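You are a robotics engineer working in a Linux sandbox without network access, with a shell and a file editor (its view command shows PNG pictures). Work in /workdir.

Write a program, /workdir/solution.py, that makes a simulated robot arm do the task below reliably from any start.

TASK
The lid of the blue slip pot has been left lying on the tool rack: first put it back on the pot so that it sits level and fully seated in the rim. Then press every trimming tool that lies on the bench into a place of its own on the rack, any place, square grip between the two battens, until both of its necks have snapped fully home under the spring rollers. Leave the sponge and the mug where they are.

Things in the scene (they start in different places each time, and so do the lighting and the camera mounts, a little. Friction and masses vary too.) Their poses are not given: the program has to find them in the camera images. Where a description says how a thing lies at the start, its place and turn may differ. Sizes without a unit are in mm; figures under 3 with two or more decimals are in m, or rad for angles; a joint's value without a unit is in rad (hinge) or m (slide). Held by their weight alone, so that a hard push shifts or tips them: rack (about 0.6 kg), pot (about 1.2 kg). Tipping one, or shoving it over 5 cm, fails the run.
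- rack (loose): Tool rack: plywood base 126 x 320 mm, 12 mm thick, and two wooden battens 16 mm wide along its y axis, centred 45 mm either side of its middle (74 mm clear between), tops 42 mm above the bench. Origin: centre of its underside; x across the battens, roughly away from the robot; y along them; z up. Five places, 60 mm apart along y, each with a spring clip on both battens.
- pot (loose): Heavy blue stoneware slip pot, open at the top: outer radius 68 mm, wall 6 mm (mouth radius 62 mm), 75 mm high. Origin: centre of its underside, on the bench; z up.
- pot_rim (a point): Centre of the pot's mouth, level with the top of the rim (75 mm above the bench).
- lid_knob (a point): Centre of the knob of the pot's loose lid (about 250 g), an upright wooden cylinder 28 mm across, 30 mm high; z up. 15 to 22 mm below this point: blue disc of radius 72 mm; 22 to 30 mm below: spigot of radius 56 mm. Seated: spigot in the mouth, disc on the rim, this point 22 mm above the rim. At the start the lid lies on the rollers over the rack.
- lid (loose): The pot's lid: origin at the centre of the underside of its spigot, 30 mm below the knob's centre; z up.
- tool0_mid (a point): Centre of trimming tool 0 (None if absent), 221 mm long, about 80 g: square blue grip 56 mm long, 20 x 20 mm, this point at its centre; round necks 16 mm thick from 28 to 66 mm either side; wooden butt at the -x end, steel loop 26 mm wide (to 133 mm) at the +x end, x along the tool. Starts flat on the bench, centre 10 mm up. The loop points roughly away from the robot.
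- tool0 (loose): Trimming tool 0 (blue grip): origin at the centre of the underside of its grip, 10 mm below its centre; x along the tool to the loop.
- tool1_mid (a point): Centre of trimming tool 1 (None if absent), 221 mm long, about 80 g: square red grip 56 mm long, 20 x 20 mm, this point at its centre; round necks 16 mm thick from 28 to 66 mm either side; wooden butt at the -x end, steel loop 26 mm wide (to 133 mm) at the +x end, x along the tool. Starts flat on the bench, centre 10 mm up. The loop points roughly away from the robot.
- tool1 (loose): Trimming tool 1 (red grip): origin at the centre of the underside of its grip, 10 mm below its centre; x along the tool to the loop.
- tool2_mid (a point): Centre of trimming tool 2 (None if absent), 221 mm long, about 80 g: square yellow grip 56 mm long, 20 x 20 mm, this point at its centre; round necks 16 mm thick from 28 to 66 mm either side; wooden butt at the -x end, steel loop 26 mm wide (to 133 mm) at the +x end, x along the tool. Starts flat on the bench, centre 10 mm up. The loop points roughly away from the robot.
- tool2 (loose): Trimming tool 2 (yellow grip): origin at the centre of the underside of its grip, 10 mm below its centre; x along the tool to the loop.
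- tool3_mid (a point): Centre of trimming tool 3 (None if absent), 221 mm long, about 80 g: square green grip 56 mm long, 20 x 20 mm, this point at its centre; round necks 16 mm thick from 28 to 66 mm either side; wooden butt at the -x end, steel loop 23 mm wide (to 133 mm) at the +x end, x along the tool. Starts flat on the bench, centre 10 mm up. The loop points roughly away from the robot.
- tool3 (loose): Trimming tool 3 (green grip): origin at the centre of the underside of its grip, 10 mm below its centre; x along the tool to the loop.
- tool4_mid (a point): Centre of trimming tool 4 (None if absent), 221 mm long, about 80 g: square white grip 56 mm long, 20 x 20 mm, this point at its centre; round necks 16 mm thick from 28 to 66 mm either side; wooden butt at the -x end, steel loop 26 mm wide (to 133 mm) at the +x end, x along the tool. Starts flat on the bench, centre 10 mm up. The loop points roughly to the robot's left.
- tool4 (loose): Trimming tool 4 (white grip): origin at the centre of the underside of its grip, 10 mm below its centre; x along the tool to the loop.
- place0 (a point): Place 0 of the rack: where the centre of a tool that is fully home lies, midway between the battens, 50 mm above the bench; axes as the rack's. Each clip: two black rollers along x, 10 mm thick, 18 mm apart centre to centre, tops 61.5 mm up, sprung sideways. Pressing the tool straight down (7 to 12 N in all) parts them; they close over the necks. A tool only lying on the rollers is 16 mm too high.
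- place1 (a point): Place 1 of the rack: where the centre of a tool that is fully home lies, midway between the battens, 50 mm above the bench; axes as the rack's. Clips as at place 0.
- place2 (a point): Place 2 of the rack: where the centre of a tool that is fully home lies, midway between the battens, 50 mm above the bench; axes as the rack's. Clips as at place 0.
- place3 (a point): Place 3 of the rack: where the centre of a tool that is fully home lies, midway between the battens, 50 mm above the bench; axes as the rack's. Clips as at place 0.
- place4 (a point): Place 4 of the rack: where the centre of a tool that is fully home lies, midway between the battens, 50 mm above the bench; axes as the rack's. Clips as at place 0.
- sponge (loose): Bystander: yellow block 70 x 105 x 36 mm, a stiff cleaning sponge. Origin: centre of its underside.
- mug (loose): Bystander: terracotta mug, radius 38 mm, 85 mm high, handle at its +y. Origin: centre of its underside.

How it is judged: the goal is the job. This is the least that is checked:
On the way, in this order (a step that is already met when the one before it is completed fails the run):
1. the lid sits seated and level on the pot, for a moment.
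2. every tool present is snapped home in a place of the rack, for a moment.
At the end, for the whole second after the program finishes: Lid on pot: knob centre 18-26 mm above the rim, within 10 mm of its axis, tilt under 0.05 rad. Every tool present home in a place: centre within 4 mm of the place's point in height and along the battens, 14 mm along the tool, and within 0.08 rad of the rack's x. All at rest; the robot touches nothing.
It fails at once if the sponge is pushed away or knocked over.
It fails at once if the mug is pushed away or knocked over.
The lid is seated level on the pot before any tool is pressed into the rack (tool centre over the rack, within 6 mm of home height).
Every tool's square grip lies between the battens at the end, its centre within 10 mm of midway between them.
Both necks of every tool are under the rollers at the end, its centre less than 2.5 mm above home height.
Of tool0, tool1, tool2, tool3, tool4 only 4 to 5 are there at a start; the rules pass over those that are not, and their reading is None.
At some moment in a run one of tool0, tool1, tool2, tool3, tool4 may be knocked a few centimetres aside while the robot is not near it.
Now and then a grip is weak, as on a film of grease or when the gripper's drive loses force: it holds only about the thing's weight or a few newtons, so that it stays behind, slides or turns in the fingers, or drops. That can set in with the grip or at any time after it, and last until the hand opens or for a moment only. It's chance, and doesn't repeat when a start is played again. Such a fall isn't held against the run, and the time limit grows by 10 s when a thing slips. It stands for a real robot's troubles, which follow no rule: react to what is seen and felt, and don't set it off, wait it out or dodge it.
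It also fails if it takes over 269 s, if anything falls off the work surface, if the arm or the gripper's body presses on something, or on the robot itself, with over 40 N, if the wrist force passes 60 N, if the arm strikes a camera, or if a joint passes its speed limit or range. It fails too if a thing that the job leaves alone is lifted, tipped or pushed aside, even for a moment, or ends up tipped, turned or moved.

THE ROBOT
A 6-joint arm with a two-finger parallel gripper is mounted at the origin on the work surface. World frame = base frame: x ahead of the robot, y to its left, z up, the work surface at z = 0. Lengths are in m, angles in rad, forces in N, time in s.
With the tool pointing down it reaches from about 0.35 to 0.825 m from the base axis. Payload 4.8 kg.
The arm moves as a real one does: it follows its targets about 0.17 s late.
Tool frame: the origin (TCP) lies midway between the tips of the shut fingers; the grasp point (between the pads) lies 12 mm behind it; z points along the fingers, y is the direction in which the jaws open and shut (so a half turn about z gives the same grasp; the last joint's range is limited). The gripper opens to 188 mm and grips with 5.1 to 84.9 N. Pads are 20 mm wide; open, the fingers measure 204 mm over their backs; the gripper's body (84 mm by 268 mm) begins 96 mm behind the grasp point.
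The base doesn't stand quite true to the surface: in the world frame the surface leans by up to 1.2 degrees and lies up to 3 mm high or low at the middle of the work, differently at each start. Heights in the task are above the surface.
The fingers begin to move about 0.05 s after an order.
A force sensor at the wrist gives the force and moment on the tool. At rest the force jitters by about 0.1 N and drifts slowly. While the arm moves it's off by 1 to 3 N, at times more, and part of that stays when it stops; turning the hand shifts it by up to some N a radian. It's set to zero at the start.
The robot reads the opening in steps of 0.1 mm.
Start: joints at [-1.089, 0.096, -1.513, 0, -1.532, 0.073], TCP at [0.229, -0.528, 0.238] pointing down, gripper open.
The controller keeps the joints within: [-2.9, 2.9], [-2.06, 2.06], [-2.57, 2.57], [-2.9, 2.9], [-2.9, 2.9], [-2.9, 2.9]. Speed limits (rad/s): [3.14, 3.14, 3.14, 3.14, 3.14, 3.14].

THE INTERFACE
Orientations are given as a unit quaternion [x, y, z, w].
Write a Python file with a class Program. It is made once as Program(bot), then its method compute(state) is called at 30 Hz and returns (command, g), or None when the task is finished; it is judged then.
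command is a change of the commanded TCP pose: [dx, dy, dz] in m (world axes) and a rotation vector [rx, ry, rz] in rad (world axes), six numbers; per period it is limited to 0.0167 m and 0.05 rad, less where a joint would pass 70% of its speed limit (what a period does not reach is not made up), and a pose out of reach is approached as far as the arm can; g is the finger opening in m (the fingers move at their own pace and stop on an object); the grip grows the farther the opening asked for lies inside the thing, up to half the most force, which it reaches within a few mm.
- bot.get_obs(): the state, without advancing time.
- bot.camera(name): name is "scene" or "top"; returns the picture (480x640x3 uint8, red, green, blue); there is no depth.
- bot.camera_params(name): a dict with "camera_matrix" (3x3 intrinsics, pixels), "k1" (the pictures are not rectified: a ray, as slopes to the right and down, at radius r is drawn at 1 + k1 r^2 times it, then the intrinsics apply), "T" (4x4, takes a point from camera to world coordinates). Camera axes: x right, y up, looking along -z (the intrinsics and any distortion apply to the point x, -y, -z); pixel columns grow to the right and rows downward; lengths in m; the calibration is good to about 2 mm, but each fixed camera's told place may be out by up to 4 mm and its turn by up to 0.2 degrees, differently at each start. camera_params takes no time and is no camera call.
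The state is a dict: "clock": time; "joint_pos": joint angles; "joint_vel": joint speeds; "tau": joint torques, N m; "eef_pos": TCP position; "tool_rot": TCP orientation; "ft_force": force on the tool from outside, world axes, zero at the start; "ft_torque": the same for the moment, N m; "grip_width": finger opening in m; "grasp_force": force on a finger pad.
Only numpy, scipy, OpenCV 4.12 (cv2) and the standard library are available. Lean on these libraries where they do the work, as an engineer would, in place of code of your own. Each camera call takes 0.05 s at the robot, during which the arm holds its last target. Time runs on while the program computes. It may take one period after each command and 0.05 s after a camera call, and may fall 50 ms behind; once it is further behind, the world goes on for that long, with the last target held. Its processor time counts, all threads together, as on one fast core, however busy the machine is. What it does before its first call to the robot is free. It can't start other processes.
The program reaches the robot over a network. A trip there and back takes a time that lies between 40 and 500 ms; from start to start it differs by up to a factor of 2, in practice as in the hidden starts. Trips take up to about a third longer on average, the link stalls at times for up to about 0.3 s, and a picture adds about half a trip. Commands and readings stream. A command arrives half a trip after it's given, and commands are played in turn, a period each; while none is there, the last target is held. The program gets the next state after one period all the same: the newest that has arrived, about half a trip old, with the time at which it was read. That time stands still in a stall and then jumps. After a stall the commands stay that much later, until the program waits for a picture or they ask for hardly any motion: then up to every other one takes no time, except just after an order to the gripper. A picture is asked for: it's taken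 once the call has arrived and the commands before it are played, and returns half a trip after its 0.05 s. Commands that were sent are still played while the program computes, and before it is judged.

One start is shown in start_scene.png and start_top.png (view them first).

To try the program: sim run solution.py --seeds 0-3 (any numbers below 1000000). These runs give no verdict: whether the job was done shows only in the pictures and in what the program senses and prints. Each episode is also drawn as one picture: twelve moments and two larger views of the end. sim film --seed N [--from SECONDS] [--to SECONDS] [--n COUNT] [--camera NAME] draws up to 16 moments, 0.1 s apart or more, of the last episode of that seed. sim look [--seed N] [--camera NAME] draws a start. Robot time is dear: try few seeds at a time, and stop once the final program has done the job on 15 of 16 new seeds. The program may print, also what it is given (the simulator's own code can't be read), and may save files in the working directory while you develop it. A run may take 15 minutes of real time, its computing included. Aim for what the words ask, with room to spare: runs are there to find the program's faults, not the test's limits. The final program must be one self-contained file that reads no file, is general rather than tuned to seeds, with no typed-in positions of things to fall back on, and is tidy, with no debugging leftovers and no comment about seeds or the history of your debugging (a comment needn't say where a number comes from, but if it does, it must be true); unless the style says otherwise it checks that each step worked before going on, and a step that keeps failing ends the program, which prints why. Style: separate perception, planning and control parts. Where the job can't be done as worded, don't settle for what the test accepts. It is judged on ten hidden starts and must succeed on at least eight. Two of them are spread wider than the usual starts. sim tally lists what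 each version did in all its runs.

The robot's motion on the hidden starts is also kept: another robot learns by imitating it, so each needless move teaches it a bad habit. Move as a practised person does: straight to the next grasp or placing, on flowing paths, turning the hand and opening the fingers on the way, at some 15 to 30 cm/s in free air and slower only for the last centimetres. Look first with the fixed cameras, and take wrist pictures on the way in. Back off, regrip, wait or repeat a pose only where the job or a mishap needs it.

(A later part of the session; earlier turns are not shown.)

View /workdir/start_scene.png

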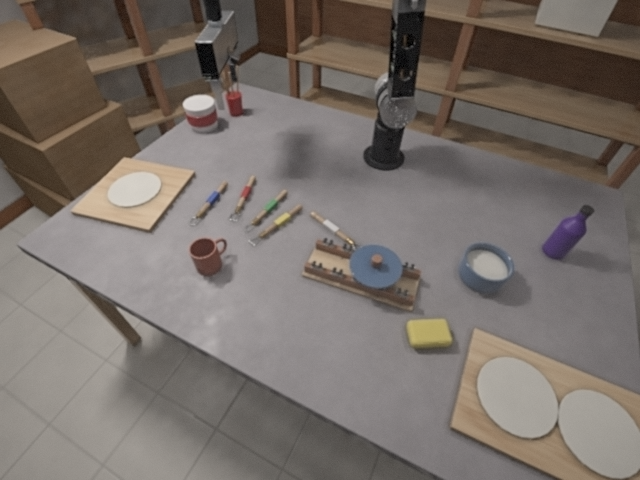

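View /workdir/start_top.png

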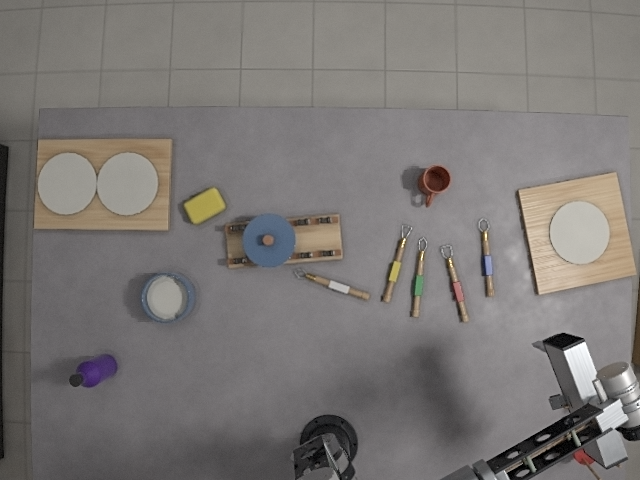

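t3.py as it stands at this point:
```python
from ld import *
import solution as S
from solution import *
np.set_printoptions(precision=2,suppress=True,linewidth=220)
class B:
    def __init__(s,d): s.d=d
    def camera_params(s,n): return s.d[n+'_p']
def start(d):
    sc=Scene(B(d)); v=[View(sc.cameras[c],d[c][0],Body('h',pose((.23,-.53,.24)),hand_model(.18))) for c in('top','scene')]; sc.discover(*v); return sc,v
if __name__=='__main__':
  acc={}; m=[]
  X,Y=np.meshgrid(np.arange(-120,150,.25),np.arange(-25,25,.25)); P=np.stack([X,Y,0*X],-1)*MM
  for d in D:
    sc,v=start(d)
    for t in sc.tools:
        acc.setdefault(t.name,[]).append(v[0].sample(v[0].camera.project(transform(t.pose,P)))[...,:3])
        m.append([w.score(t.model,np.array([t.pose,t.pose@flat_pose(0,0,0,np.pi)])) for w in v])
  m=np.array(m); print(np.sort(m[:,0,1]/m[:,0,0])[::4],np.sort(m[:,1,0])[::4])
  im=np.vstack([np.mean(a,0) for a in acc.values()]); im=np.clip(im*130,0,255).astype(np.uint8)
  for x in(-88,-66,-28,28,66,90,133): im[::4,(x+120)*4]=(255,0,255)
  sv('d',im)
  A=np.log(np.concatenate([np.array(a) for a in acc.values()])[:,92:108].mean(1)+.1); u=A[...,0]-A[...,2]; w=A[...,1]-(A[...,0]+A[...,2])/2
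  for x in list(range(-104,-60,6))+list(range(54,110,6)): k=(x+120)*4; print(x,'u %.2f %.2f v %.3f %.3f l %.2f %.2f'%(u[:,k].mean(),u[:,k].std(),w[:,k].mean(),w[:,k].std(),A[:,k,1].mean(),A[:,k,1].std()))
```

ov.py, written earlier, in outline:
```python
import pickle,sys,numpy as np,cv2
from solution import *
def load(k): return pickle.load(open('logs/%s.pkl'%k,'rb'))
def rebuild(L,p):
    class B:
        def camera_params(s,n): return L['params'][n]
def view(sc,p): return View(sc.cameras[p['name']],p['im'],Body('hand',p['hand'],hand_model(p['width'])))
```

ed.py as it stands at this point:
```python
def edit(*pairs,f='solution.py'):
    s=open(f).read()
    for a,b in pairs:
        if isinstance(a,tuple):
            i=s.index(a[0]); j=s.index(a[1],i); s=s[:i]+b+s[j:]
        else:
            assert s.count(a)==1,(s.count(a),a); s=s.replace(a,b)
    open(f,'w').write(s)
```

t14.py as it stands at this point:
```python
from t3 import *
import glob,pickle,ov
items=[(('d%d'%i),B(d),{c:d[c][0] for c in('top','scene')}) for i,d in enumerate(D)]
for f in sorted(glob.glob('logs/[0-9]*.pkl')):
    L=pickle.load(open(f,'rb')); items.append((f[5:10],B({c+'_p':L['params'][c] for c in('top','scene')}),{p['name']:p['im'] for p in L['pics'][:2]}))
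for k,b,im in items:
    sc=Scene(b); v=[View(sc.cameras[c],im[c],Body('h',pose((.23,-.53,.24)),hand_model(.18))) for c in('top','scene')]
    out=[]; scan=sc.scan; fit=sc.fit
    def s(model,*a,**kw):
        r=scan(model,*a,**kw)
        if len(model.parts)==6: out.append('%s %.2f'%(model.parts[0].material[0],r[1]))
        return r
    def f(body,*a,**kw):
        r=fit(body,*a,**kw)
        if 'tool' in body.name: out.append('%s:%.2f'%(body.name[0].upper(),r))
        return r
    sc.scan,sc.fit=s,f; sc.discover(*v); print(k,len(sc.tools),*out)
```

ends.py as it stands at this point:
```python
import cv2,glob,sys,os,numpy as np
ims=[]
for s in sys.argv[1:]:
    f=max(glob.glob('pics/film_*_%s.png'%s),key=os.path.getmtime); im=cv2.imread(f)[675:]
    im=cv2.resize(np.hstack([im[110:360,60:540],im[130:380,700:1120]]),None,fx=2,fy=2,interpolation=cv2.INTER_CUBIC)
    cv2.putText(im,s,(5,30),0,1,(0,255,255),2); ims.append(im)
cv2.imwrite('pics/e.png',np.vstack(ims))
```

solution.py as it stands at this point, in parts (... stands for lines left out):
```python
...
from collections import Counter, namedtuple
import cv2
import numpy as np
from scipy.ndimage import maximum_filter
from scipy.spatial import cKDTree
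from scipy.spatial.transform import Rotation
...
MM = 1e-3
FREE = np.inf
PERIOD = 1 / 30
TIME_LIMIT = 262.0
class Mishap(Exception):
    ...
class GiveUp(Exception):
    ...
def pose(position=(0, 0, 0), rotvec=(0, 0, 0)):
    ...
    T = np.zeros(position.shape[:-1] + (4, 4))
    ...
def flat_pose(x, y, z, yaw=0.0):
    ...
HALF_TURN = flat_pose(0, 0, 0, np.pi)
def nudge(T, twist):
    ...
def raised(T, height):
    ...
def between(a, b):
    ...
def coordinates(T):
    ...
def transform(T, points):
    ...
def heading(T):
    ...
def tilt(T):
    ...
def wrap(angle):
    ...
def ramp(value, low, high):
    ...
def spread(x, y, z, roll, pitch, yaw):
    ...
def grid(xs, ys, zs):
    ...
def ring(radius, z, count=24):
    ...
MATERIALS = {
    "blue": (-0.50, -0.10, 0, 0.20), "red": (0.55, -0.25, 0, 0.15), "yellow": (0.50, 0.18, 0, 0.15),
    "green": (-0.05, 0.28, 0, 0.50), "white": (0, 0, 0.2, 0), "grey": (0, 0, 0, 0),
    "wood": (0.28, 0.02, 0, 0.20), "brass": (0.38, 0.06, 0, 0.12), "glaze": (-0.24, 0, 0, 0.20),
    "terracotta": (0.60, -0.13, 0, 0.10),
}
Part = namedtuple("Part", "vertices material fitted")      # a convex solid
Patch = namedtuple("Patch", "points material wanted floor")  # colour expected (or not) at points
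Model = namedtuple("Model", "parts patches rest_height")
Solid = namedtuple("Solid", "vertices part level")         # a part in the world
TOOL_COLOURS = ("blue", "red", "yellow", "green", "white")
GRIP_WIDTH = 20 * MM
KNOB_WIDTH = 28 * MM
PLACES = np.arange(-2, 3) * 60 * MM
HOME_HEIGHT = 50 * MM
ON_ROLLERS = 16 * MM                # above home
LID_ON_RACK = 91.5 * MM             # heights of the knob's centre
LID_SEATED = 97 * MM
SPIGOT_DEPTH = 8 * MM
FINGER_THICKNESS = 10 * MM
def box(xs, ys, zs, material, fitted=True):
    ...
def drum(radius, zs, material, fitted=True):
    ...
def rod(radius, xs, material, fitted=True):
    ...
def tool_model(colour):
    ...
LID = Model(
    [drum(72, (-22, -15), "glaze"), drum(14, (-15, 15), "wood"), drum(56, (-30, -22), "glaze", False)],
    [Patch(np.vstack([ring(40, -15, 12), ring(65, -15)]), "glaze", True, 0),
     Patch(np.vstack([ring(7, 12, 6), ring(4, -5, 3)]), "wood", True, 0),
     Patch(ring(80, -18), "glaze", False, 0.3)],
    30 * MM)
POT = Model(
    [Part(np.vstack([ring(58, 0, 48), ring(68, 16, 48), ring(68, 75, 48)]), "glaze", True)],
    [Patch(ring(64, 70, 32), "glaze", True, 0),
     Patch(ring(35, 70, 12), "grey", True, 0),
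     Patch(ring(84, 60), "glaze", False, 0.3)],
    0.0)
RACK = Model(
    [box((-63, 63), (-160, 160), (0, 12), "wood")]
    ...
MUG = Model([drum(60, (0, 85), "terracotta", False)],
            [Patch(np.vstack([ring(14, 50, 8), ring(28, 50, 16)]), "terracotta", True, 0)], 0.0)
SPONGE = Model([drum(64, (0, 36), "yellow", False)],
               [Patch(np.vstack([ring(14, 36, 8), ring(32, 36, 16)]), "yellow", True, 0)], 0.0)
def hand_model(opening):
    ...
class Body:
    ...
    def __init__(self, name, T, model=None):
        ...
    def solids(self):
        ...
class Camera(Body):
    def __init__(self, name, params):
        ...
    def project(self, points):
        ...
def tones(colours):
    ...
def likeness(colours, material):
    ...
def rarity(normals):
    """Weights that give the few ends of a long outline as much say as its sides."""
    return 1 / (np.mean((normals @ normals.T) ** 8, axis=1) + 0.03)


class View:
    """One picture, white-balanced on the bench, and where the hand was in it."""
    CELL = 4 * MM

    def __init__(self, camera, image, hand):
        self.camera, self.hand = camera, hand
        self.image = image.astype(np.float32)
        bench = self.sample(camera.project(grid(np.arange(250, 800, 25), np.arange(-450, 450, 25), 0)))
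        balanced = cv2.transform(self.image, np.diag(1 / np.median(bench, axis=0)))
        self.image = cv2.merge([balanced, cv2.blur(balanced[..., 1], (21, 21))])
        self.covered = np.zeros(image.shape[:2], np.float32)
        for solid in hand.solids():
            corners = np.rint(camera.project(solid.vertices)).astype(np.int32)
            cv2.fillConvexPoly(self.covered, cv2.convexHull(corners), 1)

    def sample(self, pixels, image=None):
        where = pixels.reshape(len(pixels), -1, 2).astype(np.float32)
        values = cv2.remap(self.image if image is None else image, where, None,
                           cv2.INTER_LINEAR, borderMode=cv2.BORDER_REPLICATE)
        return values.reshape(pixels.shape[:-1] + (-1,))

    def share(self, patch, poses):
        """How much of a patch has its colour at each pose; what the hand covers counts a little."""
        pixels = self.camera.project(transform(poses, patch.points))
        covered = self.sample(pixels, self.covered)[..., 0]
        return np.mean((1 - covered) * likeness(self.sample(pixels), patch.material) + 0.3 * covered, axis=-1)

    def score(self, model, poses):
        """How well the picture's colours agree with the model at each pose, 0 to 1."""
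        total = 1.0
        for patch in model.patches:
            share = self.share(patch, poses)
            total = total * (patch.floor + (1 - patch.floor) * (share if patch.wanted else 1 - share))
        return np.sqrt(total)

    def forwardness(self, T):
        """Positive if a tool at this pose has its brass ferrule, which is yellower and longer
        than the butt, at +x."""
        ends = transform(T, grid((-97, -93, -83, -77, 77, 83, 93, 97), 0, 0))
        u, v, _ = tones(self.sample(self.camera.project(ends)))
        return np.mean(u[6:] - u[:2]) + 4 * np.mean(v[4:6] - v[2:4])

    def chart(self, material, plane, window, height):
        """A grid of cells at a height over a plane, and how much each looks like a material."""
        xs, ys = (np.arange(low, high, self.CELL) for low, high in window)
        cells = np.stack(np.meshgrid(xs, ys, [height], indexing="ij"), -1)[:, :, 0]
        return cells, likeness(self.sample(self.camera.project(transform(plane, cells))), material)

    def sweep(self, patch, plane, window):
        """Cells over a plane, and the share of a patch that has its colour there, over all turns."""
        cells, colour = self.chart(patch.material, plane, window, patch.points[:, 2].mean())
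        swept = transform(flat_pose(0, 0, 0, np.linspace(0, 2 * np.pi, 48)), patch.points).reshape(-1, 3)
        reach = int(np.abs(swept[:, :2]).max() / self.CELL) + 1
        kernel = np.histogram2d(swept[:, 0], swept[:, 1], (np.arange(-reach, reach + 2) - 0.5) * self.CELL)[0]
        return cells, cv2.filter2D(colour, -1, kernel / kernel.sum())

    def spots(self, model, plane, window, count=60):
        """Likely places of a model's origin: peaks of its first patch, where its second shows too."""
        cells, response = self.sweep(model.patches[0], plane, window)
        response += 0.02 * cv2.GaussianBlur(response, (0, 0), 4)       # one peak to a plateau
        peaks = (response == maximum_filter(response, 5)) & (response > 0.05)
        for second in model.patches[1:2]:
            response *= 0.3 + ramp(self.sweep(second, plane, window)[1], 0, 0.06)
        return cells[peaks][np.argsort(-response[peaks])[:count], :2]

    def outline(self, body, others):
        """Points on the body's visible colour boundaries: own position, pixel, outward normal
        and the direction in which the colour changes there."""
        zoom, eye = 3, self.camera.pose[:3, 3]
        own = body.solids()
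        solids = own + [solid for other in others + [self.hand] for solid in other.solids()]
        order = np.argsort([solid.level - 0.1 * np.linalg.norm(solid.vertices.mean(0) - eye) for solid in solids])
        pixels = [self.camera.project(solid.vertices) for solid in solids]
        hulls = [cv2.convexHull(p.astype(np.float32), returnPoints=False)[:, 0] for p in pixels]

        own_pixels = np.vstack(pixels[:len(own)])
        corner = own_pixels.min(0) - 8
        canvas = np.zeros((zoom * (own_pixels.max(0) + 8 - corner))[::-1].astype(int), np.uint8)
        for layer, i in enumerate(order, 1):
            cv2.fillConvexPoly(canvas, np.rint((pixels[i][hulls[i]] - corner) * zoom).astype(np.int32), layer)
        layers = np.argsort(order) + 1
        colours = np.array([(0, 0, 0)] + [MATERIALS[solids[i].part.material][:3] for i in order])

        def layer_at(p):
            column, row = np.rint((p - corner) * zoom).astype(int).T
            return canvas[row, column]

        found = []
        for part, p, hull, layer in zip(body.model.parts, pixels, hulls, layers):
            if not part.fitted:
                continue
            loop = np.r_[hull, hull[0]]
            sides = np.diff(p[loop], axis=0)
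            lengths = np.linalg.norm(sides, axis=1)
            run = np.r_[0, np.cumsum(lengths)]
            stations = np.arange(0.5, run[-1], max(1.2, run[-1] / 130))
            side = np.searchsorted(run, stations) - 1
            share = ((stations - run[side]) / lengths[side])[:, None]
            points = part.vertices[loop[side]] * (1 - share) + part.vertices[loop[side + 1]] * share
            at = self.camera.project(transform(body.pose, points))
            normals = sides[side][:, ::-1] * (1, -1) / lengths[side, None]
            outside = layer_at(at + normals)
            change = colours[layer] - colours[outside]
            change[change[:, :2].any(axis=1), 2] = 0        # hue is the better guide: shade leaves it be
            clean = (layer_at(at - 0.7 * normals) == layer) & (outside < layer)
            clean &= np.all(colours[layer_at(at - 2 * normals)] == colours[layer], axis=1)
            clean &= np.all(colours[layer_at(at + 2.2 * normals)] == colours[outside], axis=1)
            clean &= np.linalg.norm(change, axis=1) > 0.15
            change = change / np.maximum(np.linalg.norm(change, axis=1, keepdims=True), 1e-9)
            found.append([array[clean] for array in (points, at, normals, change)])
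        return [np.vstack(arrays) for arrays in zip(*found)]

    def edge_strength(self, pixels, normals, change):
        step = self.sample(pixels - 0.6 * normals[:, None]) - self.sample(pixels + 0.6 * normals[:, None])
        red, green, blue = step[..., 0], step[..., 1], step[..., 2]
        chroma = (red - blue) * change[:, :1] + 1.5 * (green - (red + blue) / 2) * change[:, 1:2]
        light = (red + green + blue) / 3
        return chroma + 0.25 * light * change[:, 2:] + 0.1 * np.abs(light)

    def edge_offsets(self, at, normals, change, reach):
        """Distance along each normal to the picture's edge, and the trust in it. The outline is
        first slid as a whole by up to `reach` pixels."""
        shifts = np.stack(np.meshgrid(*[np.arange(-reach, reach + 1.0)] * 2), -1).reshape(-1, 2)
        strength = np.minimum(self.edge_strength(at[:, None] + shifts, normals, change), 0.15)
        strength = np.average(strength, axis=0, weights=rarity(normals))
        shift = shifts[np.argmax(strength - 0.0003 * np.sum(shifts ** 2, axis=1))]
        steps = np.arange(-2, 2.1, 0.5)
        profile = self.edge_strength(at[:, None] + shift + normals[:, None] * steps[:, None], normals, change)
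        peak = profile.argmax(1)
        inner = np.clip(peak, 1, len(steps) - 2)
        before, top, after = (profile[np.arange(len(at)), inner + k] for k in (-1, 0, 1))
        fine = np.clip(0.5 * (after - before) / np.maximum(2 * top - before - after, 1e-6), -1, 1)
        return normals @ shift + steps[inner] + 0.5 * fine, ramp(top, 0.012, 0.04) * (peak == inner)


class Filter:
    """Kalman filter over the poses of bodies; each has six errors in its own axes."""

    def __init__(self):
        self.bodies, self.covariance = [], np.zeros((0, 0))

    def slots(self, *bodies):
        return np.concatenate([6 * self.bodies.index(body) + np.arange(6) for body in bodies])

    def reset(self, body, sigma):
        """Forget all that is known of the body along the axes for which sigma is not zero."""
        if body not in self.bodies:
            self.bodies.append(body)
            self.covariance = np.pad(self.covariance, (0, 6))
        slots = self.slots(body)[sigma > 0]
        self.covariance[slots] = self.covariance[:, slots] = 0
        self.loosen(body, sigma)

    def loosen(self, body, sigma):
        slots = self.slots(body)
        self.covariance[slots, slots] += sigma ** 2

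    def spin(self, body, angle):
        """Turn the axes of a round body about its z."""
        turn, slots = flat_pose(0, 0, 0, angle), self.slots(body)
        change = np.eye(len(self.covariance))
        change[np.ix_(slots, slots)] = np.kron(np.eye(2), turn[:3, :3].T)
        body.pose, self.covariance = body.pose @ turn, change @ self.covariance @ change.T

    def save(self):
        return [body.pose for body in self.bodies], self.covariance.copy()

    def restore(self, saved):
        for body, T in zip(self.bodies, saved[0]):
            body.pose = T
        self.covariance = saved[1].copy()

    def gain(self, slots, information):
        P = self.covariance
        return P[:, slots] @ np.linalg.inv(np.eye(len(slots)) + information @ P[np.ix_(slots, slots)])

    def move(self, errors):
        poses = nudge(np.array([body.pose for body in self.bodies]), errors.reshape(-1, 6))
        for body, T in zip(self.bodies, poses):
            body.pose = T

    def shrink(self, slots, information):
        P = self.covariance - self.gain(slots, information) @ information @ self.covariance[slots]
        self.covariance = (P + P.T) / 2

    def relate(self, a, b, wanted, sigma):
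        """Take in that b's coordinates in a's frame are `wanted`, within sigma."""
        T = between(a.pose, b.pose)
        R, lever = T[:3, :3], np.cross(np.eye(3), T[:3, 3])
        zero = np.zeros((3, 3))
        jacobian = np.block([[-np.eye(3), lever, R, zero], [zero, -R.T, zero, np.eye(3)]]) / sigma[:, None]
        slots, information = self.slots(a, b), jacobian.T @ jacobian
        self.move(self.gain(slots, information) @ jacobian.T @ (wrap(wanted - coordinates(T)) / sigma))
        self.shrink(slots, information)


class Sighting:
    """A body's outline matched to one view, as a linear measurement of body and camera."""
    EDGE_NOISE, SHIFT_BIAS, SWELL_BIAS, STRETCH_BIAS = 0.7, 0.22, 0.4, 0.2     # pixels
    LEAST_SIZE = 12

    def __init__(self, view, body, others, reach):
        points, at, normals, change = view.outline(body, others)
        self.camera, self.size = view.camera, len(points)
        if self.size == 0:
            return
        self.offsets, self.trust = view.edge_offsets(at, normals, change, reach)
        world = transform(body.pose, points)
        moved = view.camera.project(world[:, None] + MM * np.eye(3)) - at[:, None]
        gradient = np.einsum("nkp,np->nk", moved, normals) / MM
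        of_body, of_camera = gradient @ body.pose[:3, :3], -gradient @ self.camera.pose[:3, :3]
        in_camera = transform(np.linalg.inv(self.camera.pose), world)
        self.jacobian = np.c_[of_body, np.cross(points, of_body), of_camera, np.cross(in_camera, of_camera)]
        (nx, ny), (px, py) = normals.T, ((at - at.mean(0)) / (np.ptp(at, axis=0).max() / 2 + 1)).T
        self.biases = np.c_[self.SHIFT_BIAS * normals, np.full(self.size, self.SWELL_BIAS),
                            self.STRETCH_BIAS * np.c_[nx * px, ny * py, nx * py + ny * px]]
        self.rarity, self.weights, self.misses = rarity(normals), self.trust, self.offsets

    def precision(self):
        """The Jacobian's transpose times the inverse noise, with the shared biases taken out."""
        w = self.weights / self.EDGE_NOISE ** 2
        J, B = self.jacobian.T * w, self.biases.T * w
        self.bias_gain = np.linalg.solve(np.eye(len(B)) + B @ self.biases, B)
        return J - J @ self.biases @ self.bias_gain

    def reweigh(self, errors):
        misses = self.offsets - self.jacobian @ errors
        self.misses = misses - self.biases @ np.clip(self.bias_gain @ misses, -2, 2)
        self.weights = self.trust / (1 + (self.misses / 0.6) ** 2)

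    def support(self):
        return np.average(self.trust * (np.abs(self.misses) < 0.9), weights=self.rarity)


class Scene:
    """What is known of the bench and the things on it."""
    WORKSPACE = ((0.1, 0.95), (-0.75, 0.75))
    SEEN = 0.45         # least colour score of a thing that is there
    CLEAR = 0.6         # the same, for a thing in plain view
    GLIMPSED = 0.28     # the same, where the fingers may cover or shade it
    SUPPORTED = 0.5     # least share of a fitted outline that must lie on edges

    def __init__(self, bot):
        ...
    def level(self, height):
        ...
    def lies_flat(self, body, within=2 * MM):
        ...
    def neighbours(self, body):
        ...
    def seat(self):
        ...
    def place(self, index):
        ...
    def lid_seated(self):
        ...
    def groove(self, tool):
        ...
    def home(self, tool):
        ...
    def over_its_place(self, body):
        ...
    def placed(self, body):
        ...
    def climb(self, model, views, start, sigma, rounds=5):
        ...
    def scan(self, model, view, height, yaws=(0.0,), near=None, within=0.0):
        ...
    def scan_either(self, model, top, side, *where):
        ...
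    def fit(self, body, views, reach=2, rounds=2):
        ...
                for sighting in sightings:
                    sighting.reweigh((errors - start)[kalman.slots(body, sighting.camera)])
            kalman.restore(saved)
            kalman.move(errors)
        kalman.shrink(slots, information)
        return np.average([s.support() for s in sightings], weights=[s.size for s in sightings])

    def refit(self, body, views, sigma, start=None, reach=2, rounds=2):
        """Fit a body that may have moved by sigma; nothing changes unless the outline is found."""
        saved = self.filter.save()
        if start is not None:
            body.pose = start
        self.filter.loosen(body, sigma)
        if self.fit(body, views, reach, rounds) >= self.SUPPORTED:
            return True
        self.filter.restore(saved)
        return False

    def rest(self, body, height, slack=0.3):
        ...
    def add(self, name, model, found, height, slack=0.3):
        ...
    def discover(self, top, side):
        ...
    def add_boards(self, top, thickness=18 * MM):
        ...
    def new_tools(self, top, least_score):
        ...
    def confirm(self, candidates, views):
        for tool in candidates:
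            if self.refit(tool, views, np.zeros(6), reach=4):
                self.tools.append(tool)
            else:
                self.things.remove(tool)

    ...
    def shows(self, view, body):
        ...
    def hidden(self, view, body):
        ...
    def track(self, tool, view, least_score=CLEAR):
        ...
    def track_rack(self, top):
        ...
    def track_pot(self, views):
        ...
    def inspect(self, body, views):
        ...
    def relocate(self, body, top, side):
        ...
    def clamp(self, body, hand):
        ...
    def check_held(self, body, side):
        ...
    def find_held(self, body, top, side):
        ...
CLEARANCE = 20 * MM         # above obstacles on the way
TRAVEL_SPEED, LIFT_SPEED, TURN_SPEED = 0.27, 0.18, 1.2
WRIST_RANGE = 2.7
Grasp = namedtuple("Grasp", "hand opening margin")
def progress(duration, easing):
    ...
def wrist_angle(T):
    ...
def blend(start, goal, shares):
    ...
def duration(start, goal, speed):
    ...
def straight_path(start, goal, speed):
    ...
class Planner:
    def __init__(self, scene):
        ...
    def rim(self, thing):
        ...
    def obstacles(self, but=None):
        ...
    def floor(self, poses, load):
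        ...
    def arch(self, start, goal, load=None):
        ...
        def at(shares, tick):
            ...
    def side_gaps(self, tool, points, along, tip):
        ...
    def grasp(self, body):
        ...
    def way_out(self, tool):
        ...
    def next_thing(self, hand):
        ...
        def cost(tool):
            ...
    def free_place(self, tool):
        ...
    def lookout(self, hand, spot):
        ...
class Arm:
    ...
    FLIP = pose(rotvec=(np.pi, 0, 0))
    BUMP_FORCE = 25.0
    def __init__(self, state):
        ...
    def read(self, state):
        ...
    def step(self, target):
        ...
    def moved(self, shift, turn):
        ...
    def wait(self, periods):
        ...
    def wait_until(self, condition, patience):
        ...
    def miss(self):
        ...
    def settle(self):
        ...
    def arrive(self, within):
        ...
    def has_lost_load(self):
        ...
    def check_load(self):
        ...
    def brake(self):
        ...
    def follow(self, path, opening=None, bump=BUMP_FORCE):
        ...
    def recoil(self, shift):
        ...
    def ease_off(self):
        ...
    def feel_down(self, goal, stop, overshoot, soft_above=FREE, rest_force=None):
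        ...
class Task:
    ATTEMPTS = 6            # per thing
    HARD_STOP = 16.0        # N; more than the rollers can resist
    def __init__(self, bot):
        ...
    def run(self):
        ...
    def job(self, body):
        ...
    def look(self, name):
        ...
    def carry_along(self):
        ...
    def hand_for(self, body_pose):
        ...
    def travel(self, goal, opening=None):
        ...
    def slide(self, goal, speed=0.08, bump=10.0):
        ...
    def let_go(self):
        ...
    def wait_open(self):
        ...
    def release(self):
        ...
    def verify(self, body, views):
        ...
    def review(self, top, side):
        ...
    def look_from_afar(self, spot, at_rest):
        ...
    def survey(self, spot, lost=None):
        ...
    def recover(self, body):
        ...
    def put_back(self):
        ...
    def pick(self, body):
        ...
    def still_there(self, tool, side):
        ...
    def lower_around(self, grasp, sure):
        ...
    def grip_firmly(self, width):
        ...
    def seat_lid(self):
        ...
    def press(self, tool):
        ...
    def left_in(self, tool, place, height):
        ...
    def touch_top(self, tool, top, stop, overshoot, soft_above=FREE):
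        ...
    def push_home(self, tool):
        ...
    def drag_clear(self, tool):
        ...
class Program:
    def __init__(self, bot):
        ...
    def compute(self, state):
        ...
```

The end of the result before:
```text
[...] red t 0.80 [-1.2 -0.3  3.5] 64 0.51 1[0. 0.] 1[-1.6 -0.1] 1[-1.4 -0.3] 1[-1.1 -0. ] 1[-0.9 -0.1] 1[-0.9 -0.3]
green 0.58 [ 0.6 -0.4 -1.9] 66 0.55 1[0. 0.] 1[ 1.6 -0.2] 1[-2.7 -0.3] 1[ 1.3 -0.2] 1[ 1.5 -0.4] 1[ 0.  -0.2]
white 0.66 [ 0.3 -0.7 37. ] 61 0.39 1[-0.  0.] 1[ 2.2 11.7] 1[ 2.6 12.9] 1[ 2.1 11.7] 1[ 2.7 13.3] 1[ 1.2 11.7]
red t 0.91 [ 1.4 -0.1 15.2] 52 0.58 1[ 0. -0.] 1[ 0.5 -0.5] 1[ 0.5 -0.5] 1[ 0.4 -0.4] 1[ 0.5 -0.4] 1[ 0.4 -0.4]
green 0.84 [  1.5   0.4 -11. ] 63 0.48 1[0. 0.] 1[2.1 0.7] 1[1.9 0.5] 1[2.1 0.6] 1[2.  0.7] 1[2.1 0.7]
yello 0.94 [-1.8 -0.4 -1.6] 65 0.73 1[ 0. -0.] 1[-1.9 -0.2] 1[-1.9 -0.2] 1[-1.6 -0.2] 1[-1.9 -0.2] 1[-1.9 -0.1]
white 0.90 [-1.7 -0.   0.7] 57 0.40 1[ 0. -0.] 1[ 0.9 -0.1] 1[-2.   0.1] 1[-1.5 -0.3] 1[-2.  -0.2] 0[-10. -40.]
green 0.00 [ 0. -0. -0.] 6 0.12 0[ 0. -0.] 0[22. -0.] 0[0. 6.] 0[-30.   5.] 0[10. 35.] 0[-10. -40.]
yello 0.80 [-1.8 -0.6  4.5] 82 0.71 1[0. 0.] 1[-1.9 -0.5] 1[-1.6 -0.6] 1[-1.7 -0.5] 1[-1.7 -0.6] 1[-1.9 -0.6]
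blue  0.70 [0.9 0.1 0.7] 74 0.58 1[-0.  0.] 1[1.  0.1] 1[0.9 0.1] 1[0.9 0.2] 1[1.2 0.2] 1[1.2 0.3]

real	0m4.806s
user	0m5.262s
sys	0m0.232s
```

```bash
cd /workdir && cat > t16.py <<'EOF'
from t3 import *
import glob,pickle,ov
items=[(('d%d'%i),B(d),{c:d[c][0] for c in('top','scene')},None) for i,d in enumerate(D)]
for f in sorted(glob.glob('logs/[0-9]*.pkl')):
    L=pickle.load(open(f,'rb')); items.append((f[5:10],B({c+'_p':L['params'][c] for c in('top','scene')}),{p['name']:p['im'] for p in L['pics'][:2]},L))
def ghosts(sc,v):
    out=[]
    for colour in TOOL_COLOURS:
        if any(t.name.startswith(colour) for t in sc.tools): continue
        m=tool_model(colour); yaws=np.radians(np.arange(-85,90,5)+90*(colour=='white'))
        for w in v:
            T,s=sc.scan(m,w,.01,yaws); f=0
            if s>.45:
                b=sc.add('x',m,(T,s),.01); sv_=sc.filter.save(); f=sc.fit(b,v,4); sc.filter.restore(sv_); sc.things.remove(b)
            out.append('%s %.2f/%.2f'%(colour[0],s,f))
    return out
for k,b,im,L in items:
    sc=Scene(b); v=[View(sc.cameras[c],im[c],Body('h',pose((.23,-.53,.24)),hand_model(.18))) for c in('top','scene')]
    out=[]; add=sc.add
    def a(name,model,found,*r,**kw):
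        if 'tool' not in name and name!='x': out.append('%s %.2f'%(name[0],found[1]))
        return add(name,model,found,*r,**kw)
    sc.add=a; sc.discover(*v)
    side=[]
    for t in sc.tools:
        T,s=sc.scan(t.model,v[1],.01,np.radians(np.arange(-85,90,5)+90*('white' in t.name))); side.append('%.2f%s'%(s,'' if np.linalg.norm(T[:3,3]-t.pose[:3,3])<.03 else '!'))
    e=[]
    if L:
        P=L['pics']; s2=ov.rebuild(L,P[-1]); e=[len(s2.tools)]+ghosts(s2,[ov.view(s2,P[-2]),ov.view(s2,P[-1])])
    print(k,*out,'| side',*side,'|',*ghosts(sc,v),'| end',*e)
EOF
python3 t16.py
```

```text
d0 l 0.89 p 0.83 r 0.86 m 1.00 s 1.00 | side 0.77 0.98 0.82 0.56! | r 0.05/0.00 r 0.06/0.00 | end
d1 l 0.94 p 0.95 r 0.74 m 1.00 s 1.00 | side 0.78 0.97 0.89 0.97 | y 0.56/0.16 y 0.51/0.13 | end
d2 l 1.00 p 0.94 r 0.87 m 1.00 s 1.00 | side 0.77 0.95 0.93 0.89 | w 0.56/0.24 w 0.53/0.16 | end
d3 l 0.81 p 0.89 r 0.79 m 1.00 s 1.00 | side 0.60 0.83 0.86 0.74 | w 0.58/0.19 w 0.51/0.28 | end
d4 l 0.99 p 0.89 r 0.76 m 0.98 s 1.00 | side 0.82 0.94 0.98 0.84 | w 0.44/0.00 w 0.59/0.30 | end
d5 l 0.98 p 0.89 r 0.89 m 0.99 s 1.00 | side 0.74 0.91 0.96 0.82 0.82 | | end
d6 l 0.95 p 0.97 r 0.85 m 1.00 s 1.00 | side 0.53 0.68 0.86 0.68 0.54! | | end
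d7 l 0.91 p 0.93 r 0.83 m 1.00 s 1.00 | side 0.68 0.90 0.94 0.80 | w 0.59/0.38 w 0.55/0.11 | end
d8 l 1.00 p 0.97 r 0.83 m 1.00 s 1.00 | side 0.86 0.95 0.98 0.85 | w 0.56/0.19 w 0.54/0.15 | end
d9 l 0.94 p 0.89 r 0.85 m 1.00 s 1.00 | side 0.50 0.86 0.84 0.79 0.54! | | end
d10 l 0.85 p 0.77 r 0.79 m 1.00 s 1.00 | side 0.78 0.94 0.79 0.95 | y 0.33/0.00 y 0.26/0.00 | end
d11 l 0.89 p 0.96 r 0.87 m 1.00 s 1.00 | side 0.73 0.85 0.96 0.70 | g 0.00/0.00 g 0.00/0.00 | end
d12 l 1.00 p 0.84 r 0.87 m 1.00 s 1.00 | side 0.90 0.74 0.78 0.78! | b 0.43/0.00 b 0.37/0.00 | end
06117 l 0.89 p 0.83 r 0.86 m 1.00 s 1.00 | side 0.77 0.99 0.82 0.55! | r 0.05/0.00 r 0.06/0.00 | end 4 r 0.03/0.00 r 0.05/0.00
20728 l 1.00 p 0.94 r 0.83 m 1.00 s 1.00 | side 0.87 0.81 0.74 0.65! | b 0.00/0.00 b 0.20/0.00 | end 4 b 0.08/0.00 b 0.00/0.00
21021 l 0.94 p 0.97 r 0.83 m 1.00 s 1.00 | side 0.68 0.88 0.85 0.68 | w 0.65/0.38 w 0.56/0.13 | end 4 w 0.52/0.15 w 0.58/0.24
21594 l 0.98 p 0.95 r 0.78 m 1.00 s 1.00 | side 0.80 0.96 0.94 0.79 | r 0.04/0.00 r 0.21/0.00 | end 4 r 0.02/0.00 r 0.07/0.00
27035 l 0.96 p 0.91 r 0.87 m 1.00 s 1.00 | side 0.68 0.93 0.91 0.77 0.63! | | end 5
45333 l 0.99 p 0.89 r 0.76 m 0.98 s 1.00 | side 0.82 0.95 0.97 0.82 | w 0.48/0.31 w 0.58/0.50 | end 4 w 0.40/0.00 w 0.60/0.49
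51515 l 0.63 p 0.80 r 0.68 m 0.90 s 1.00 | side 0.73 0.86 0.91 0.87 | g 0.00/0.00 g 0.00/0.00 | end 4 g 0.00/0.00 g 0.00/0.00
53349 l 0.73 p 0.75 r 0.78 m 1.00 s 1.00 | side 0.82 0.90 0.89 0.97 | y 0.24/0.00 y 0.23/0.00 | end 4 y 0.35/0.00 y 0.45/0.00
56614 l 0.88 p 0.87 r 0.79 m 1.00 s 1.00 | side 0.60 0.71 0.95 0.87 0.98 | | end 4 w 1.00/0.93 w 0.98/0.93
68528 l 0.98 p 0.72 r 0.84 m 0.99 s 1.00 | side 0.90 0.87 0.84 0.55! | b 0.30/0.00 b 0.27/0.00 | end 4 b 0.00/0.00 b 0.00/0.00
90947 l 0.98 p 0.89 r 0.89 m 0.99 s 1.00 | side 0.74 0.91 0.96 0.83 0.83 | | end 5
91954 l 0.94 p 0.95 r 0.74 m 1.00 s 1.00 | side 0.78 0.97 0.89 0.96 | y 0.56/0.17 y 0.52/0.08 | end 4 y 0.67/0.31 y 0.47/0.19
96302 l 1.00 p 0.94 r 0.87 m 1.00 s 1.00 | side 0.77 0.95 0.92 0.89 | w 0.56/0.20 w 0.54/0.25 | end 4 w 0.46/0.11 w 0.66/0.39
```

```bash
cd /workdir && python3 - <<'EOF'
from ov import *
L=load('56614'); p=[x for x in L['pics'] if x['name']=='top'][-1]; print(p['t'],L['ticks'][-1][0]['clock']); cv2.imwrite('pics/d.png',p['im'][...,::-1])
EOF
grep -B12 56614 out.txt | head -30; ls -la --time-style=full-iso logs pics/film_* | awk '{print $7,$9}' | sort | tail -50
```

View /workdir/pics/d.png

```text
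74.625 74.4667
 
 
06:24:00.448146432 probe.pkl
06:24:05.032911109 pics/film_13_7.png
06:41:28.500390555 pics/film_15_5.png
06:47:05.008228734 45333.pkl
06:47:10.477594980 pics/film_16_5.png
06:50:25.041924293 pics/film_20_0.png
06:50:25.049633837 pics/film_20_1.png
06:50:25.056471509 pics/film_20_2.png
06:50:25.064215695 pics/film_20_3.png
06:59:12.054263784 pics/film_24_0.png
06:59:12.060347399 pics/film_24_1.png
06:59:12.066525589 pics/film_24_2.png
06:59:12.072962167 pics/film_24_3.png
07:05:20.240293838 51515.pkl
07:05:25.280294138 53349.pkl
07:05:26.184294192 56614.pkl
07:05:42.036295134 21021.pkl
07:05:49.363970041 pics/film_28_12.png
07:05:49.639984518 pics/film_28_13.png
07:05:49.648031859 pics/film_28_14.png
07:05:49.683492371 pics/film_28_15.png
07:09:53.088310057 06117.pkl
07:10:04.160310715 90947.pkl
07:10:24.096311900 96302.pkl
07:10:28.072312137 91954.pkl
07:10:34.607269595 pics/film_32_0.png
07:10:34.612686704 pics/film_32_1.png
07:10:34.617718891 pics/film_32_2.png
07:10:34.623439537 pics/film_32_3.png
07:14:53.624327922 20728.pkl
07:14:57.816328171 21594.pkl
07:15:00.016328302 68528.pkl
07:15:33.384330285 .
07:15:33.504330293 27035.pkl
07:15:40.704330721 pics/film_36_100.png
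07:15:40.721597041 pics/film_36_101.png
07:15:40.730694047 pics/film_36_102.png
07:15:40.739071533 pics/film_36_103.png
07:23:25.432358345 pics/film_41_103.png
07:23:25.449455708 pics/film_41_104.png
07:23:25.462091586 pics/film_41_105.png
07:23:25.474608876 pics/film_41_106.png
07:23:27.342007502 pics/film_41_107.png
07:25:43.441584932 pics/film_45_108.png
07:25:43.690181521 pics/film_45_109.png
07:25:43.696294861 pics/film_45_110.png
07:25:43.700855576 pics/film_45_111.png
07:28:18.930690636 ..
```

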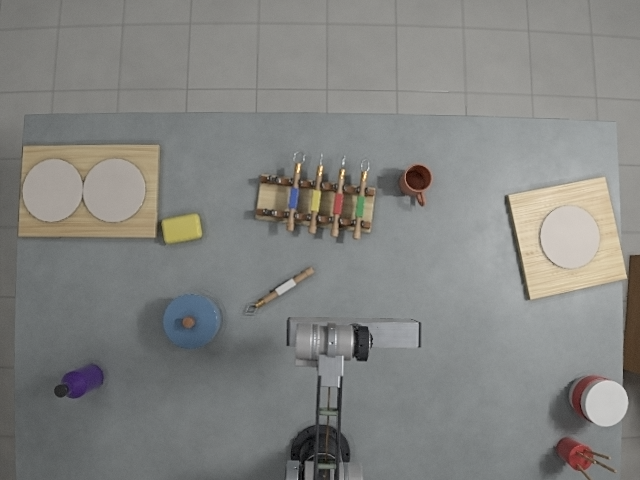

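```bash
cd /workdir && cat > e12.py <<'EOF'
from ed import edit
edit(
("def refit(self, body, views, sigma, start=None, reach=2, rounds=2):","def refit(self, body, views, sigma, start=None, reach=2, rounds=2, least_support=SUPPORTED):"),
("if self.fit(body, views, reach, rounds) >= self.SUPPORTED:","if self.fit(body, views, reach, rounds) >= least_support:"),
("if self.refit(tool, views, np.zeros(6), reach=4):","if self.refit(tool, views, np.zeros(6), reach=4, least_support=self.PROVEN):"),
("""    SUPPORTED = 0.5     # least share of a fitted outline that must lie on edges
""","""    SUPPORTED = 0.5     # least share of a fitted outline that must lie on edges
    PROVEN = 0.6        # the same, for a tool that is not yet known to be there
"""),
("window, count=60):","window, count=80):"),
)
EOF
python3 e12.py; python3 - <<'EOF'
from ov import *
import glob
m=tool_model('white')
for f in sorted(glob.glob('logs/[0-9]*.pkl')):
    L=load(f[5:10]); out=[]
    for p in L['pics'][2:]:
        if p['name']!='top': continue
        sc=rebuild(L,p); w=[t.pose for t in sc.tools if 'white' in t.name and sc.lies_flat(t) and np.linalg.norm(t.pose[:2,3]-p['hand'][:2,3])>.15]
        if not w: continue
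        for q in ([L['pics'][0]] if not out else [])+[p]:
            sp=view(sc,q).spots(m,sc.level(.01),sc.WORKSPACE,400); out.append(np.flatnonzero(np.linalg.norm(sp-w[0][:2,3],axis=1)<.015)[:1].tolist())
    print(f,out)
EOF
python3 t14.py | cut -d' ' -f1,2 | tr '\n' ';'; awk 'length>120{print FNR}' solution.py; sim run solution.py --seeds 112-115 | grep -v drawn; sed -i 's/im\[110:360,60:540\],im\[130:380,700:1120\]/im[110:380,40:560],im[110:380,700:1120]/' ends.py; python3 ends.py 112 113 114 115
```

View /workdir/pics/e.png

```text
logs/06117.pkl [[1], [0], [4]]
logs/20728.pkl [[2], [3], [0], [3], [0], [5], [0], [4], [0], [3], [0], [3], [0]]
logs/21021.pkl []
logs/21594.pkl [[0], [4]]
logs/27035.pkl [[8], [5], [3], [5], [5]]
logs/45333.pkl []
logs/51515.pkl [[0], [0], [3], [0], [3]]
logs/53349.pkl [[0], [0], [0], [0]]
logs/56614.pkl []
logs/68528.pkl [[0], [105], [0]]
logs/90947.pkl [[1], [1]]
logs/91954.pkl [[0], [0], [0], [0], [10], [], [0]]
logs/96302.pkl []
d0 4;d1 4;d2 4;d3 4;d4 4;d5 5;d6 5;d7 4;d8 4;d9 5;d10 4;d11 4;d12 4;06117 4;20728 4;21021 4;21594 4;27035 5;45333 4;51515 4;53349 4;56614 5;68528 4;90947 5;91954 4;96302 4;seed 112: ran (43.62 s, 0.98 s of it while the program computed)
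  peaks (forces smoothed over 0.04 s; joint_speed as a share of its limit): {'wrist_N': 21.02, 'joint_speed': 0.43}
  printed:
    Done: the lid is on the pot and 4 tools are in the rack.
seed 113: ran (52.33 s, 1.14 s of it while the program computed)
  peaks (forces smoothed over 0.04 s; joint_speed as a share of its limit): {'wrist_N': 22.76, 'joint_speed': 0.52}
  printed:
    Done: the lid is on the pot and 5 tools are in the rack.
seed 114: ran (58.73 s, 1.4 s of it while the program computed)
  peaks (forces smoothed over 0.04 s; joint_speed as a share of its limit): {'wrist_N': 22.55, 'joint_speed': 0.54}
  printed:
    Done: the lid is on the pot and 5 tools are in the rack.
seed 115: ran (54.21 s, 1.15 s of it while the program computed)
  peaks (forces smoothed over 0.04 s; joint_speed as a share of its limit): {'wrist_N': 19.38, 'joint_speed': 0.49}
  printed:
    Done: the lid is on the pot and 5 tools are in the rack.
4 run
```

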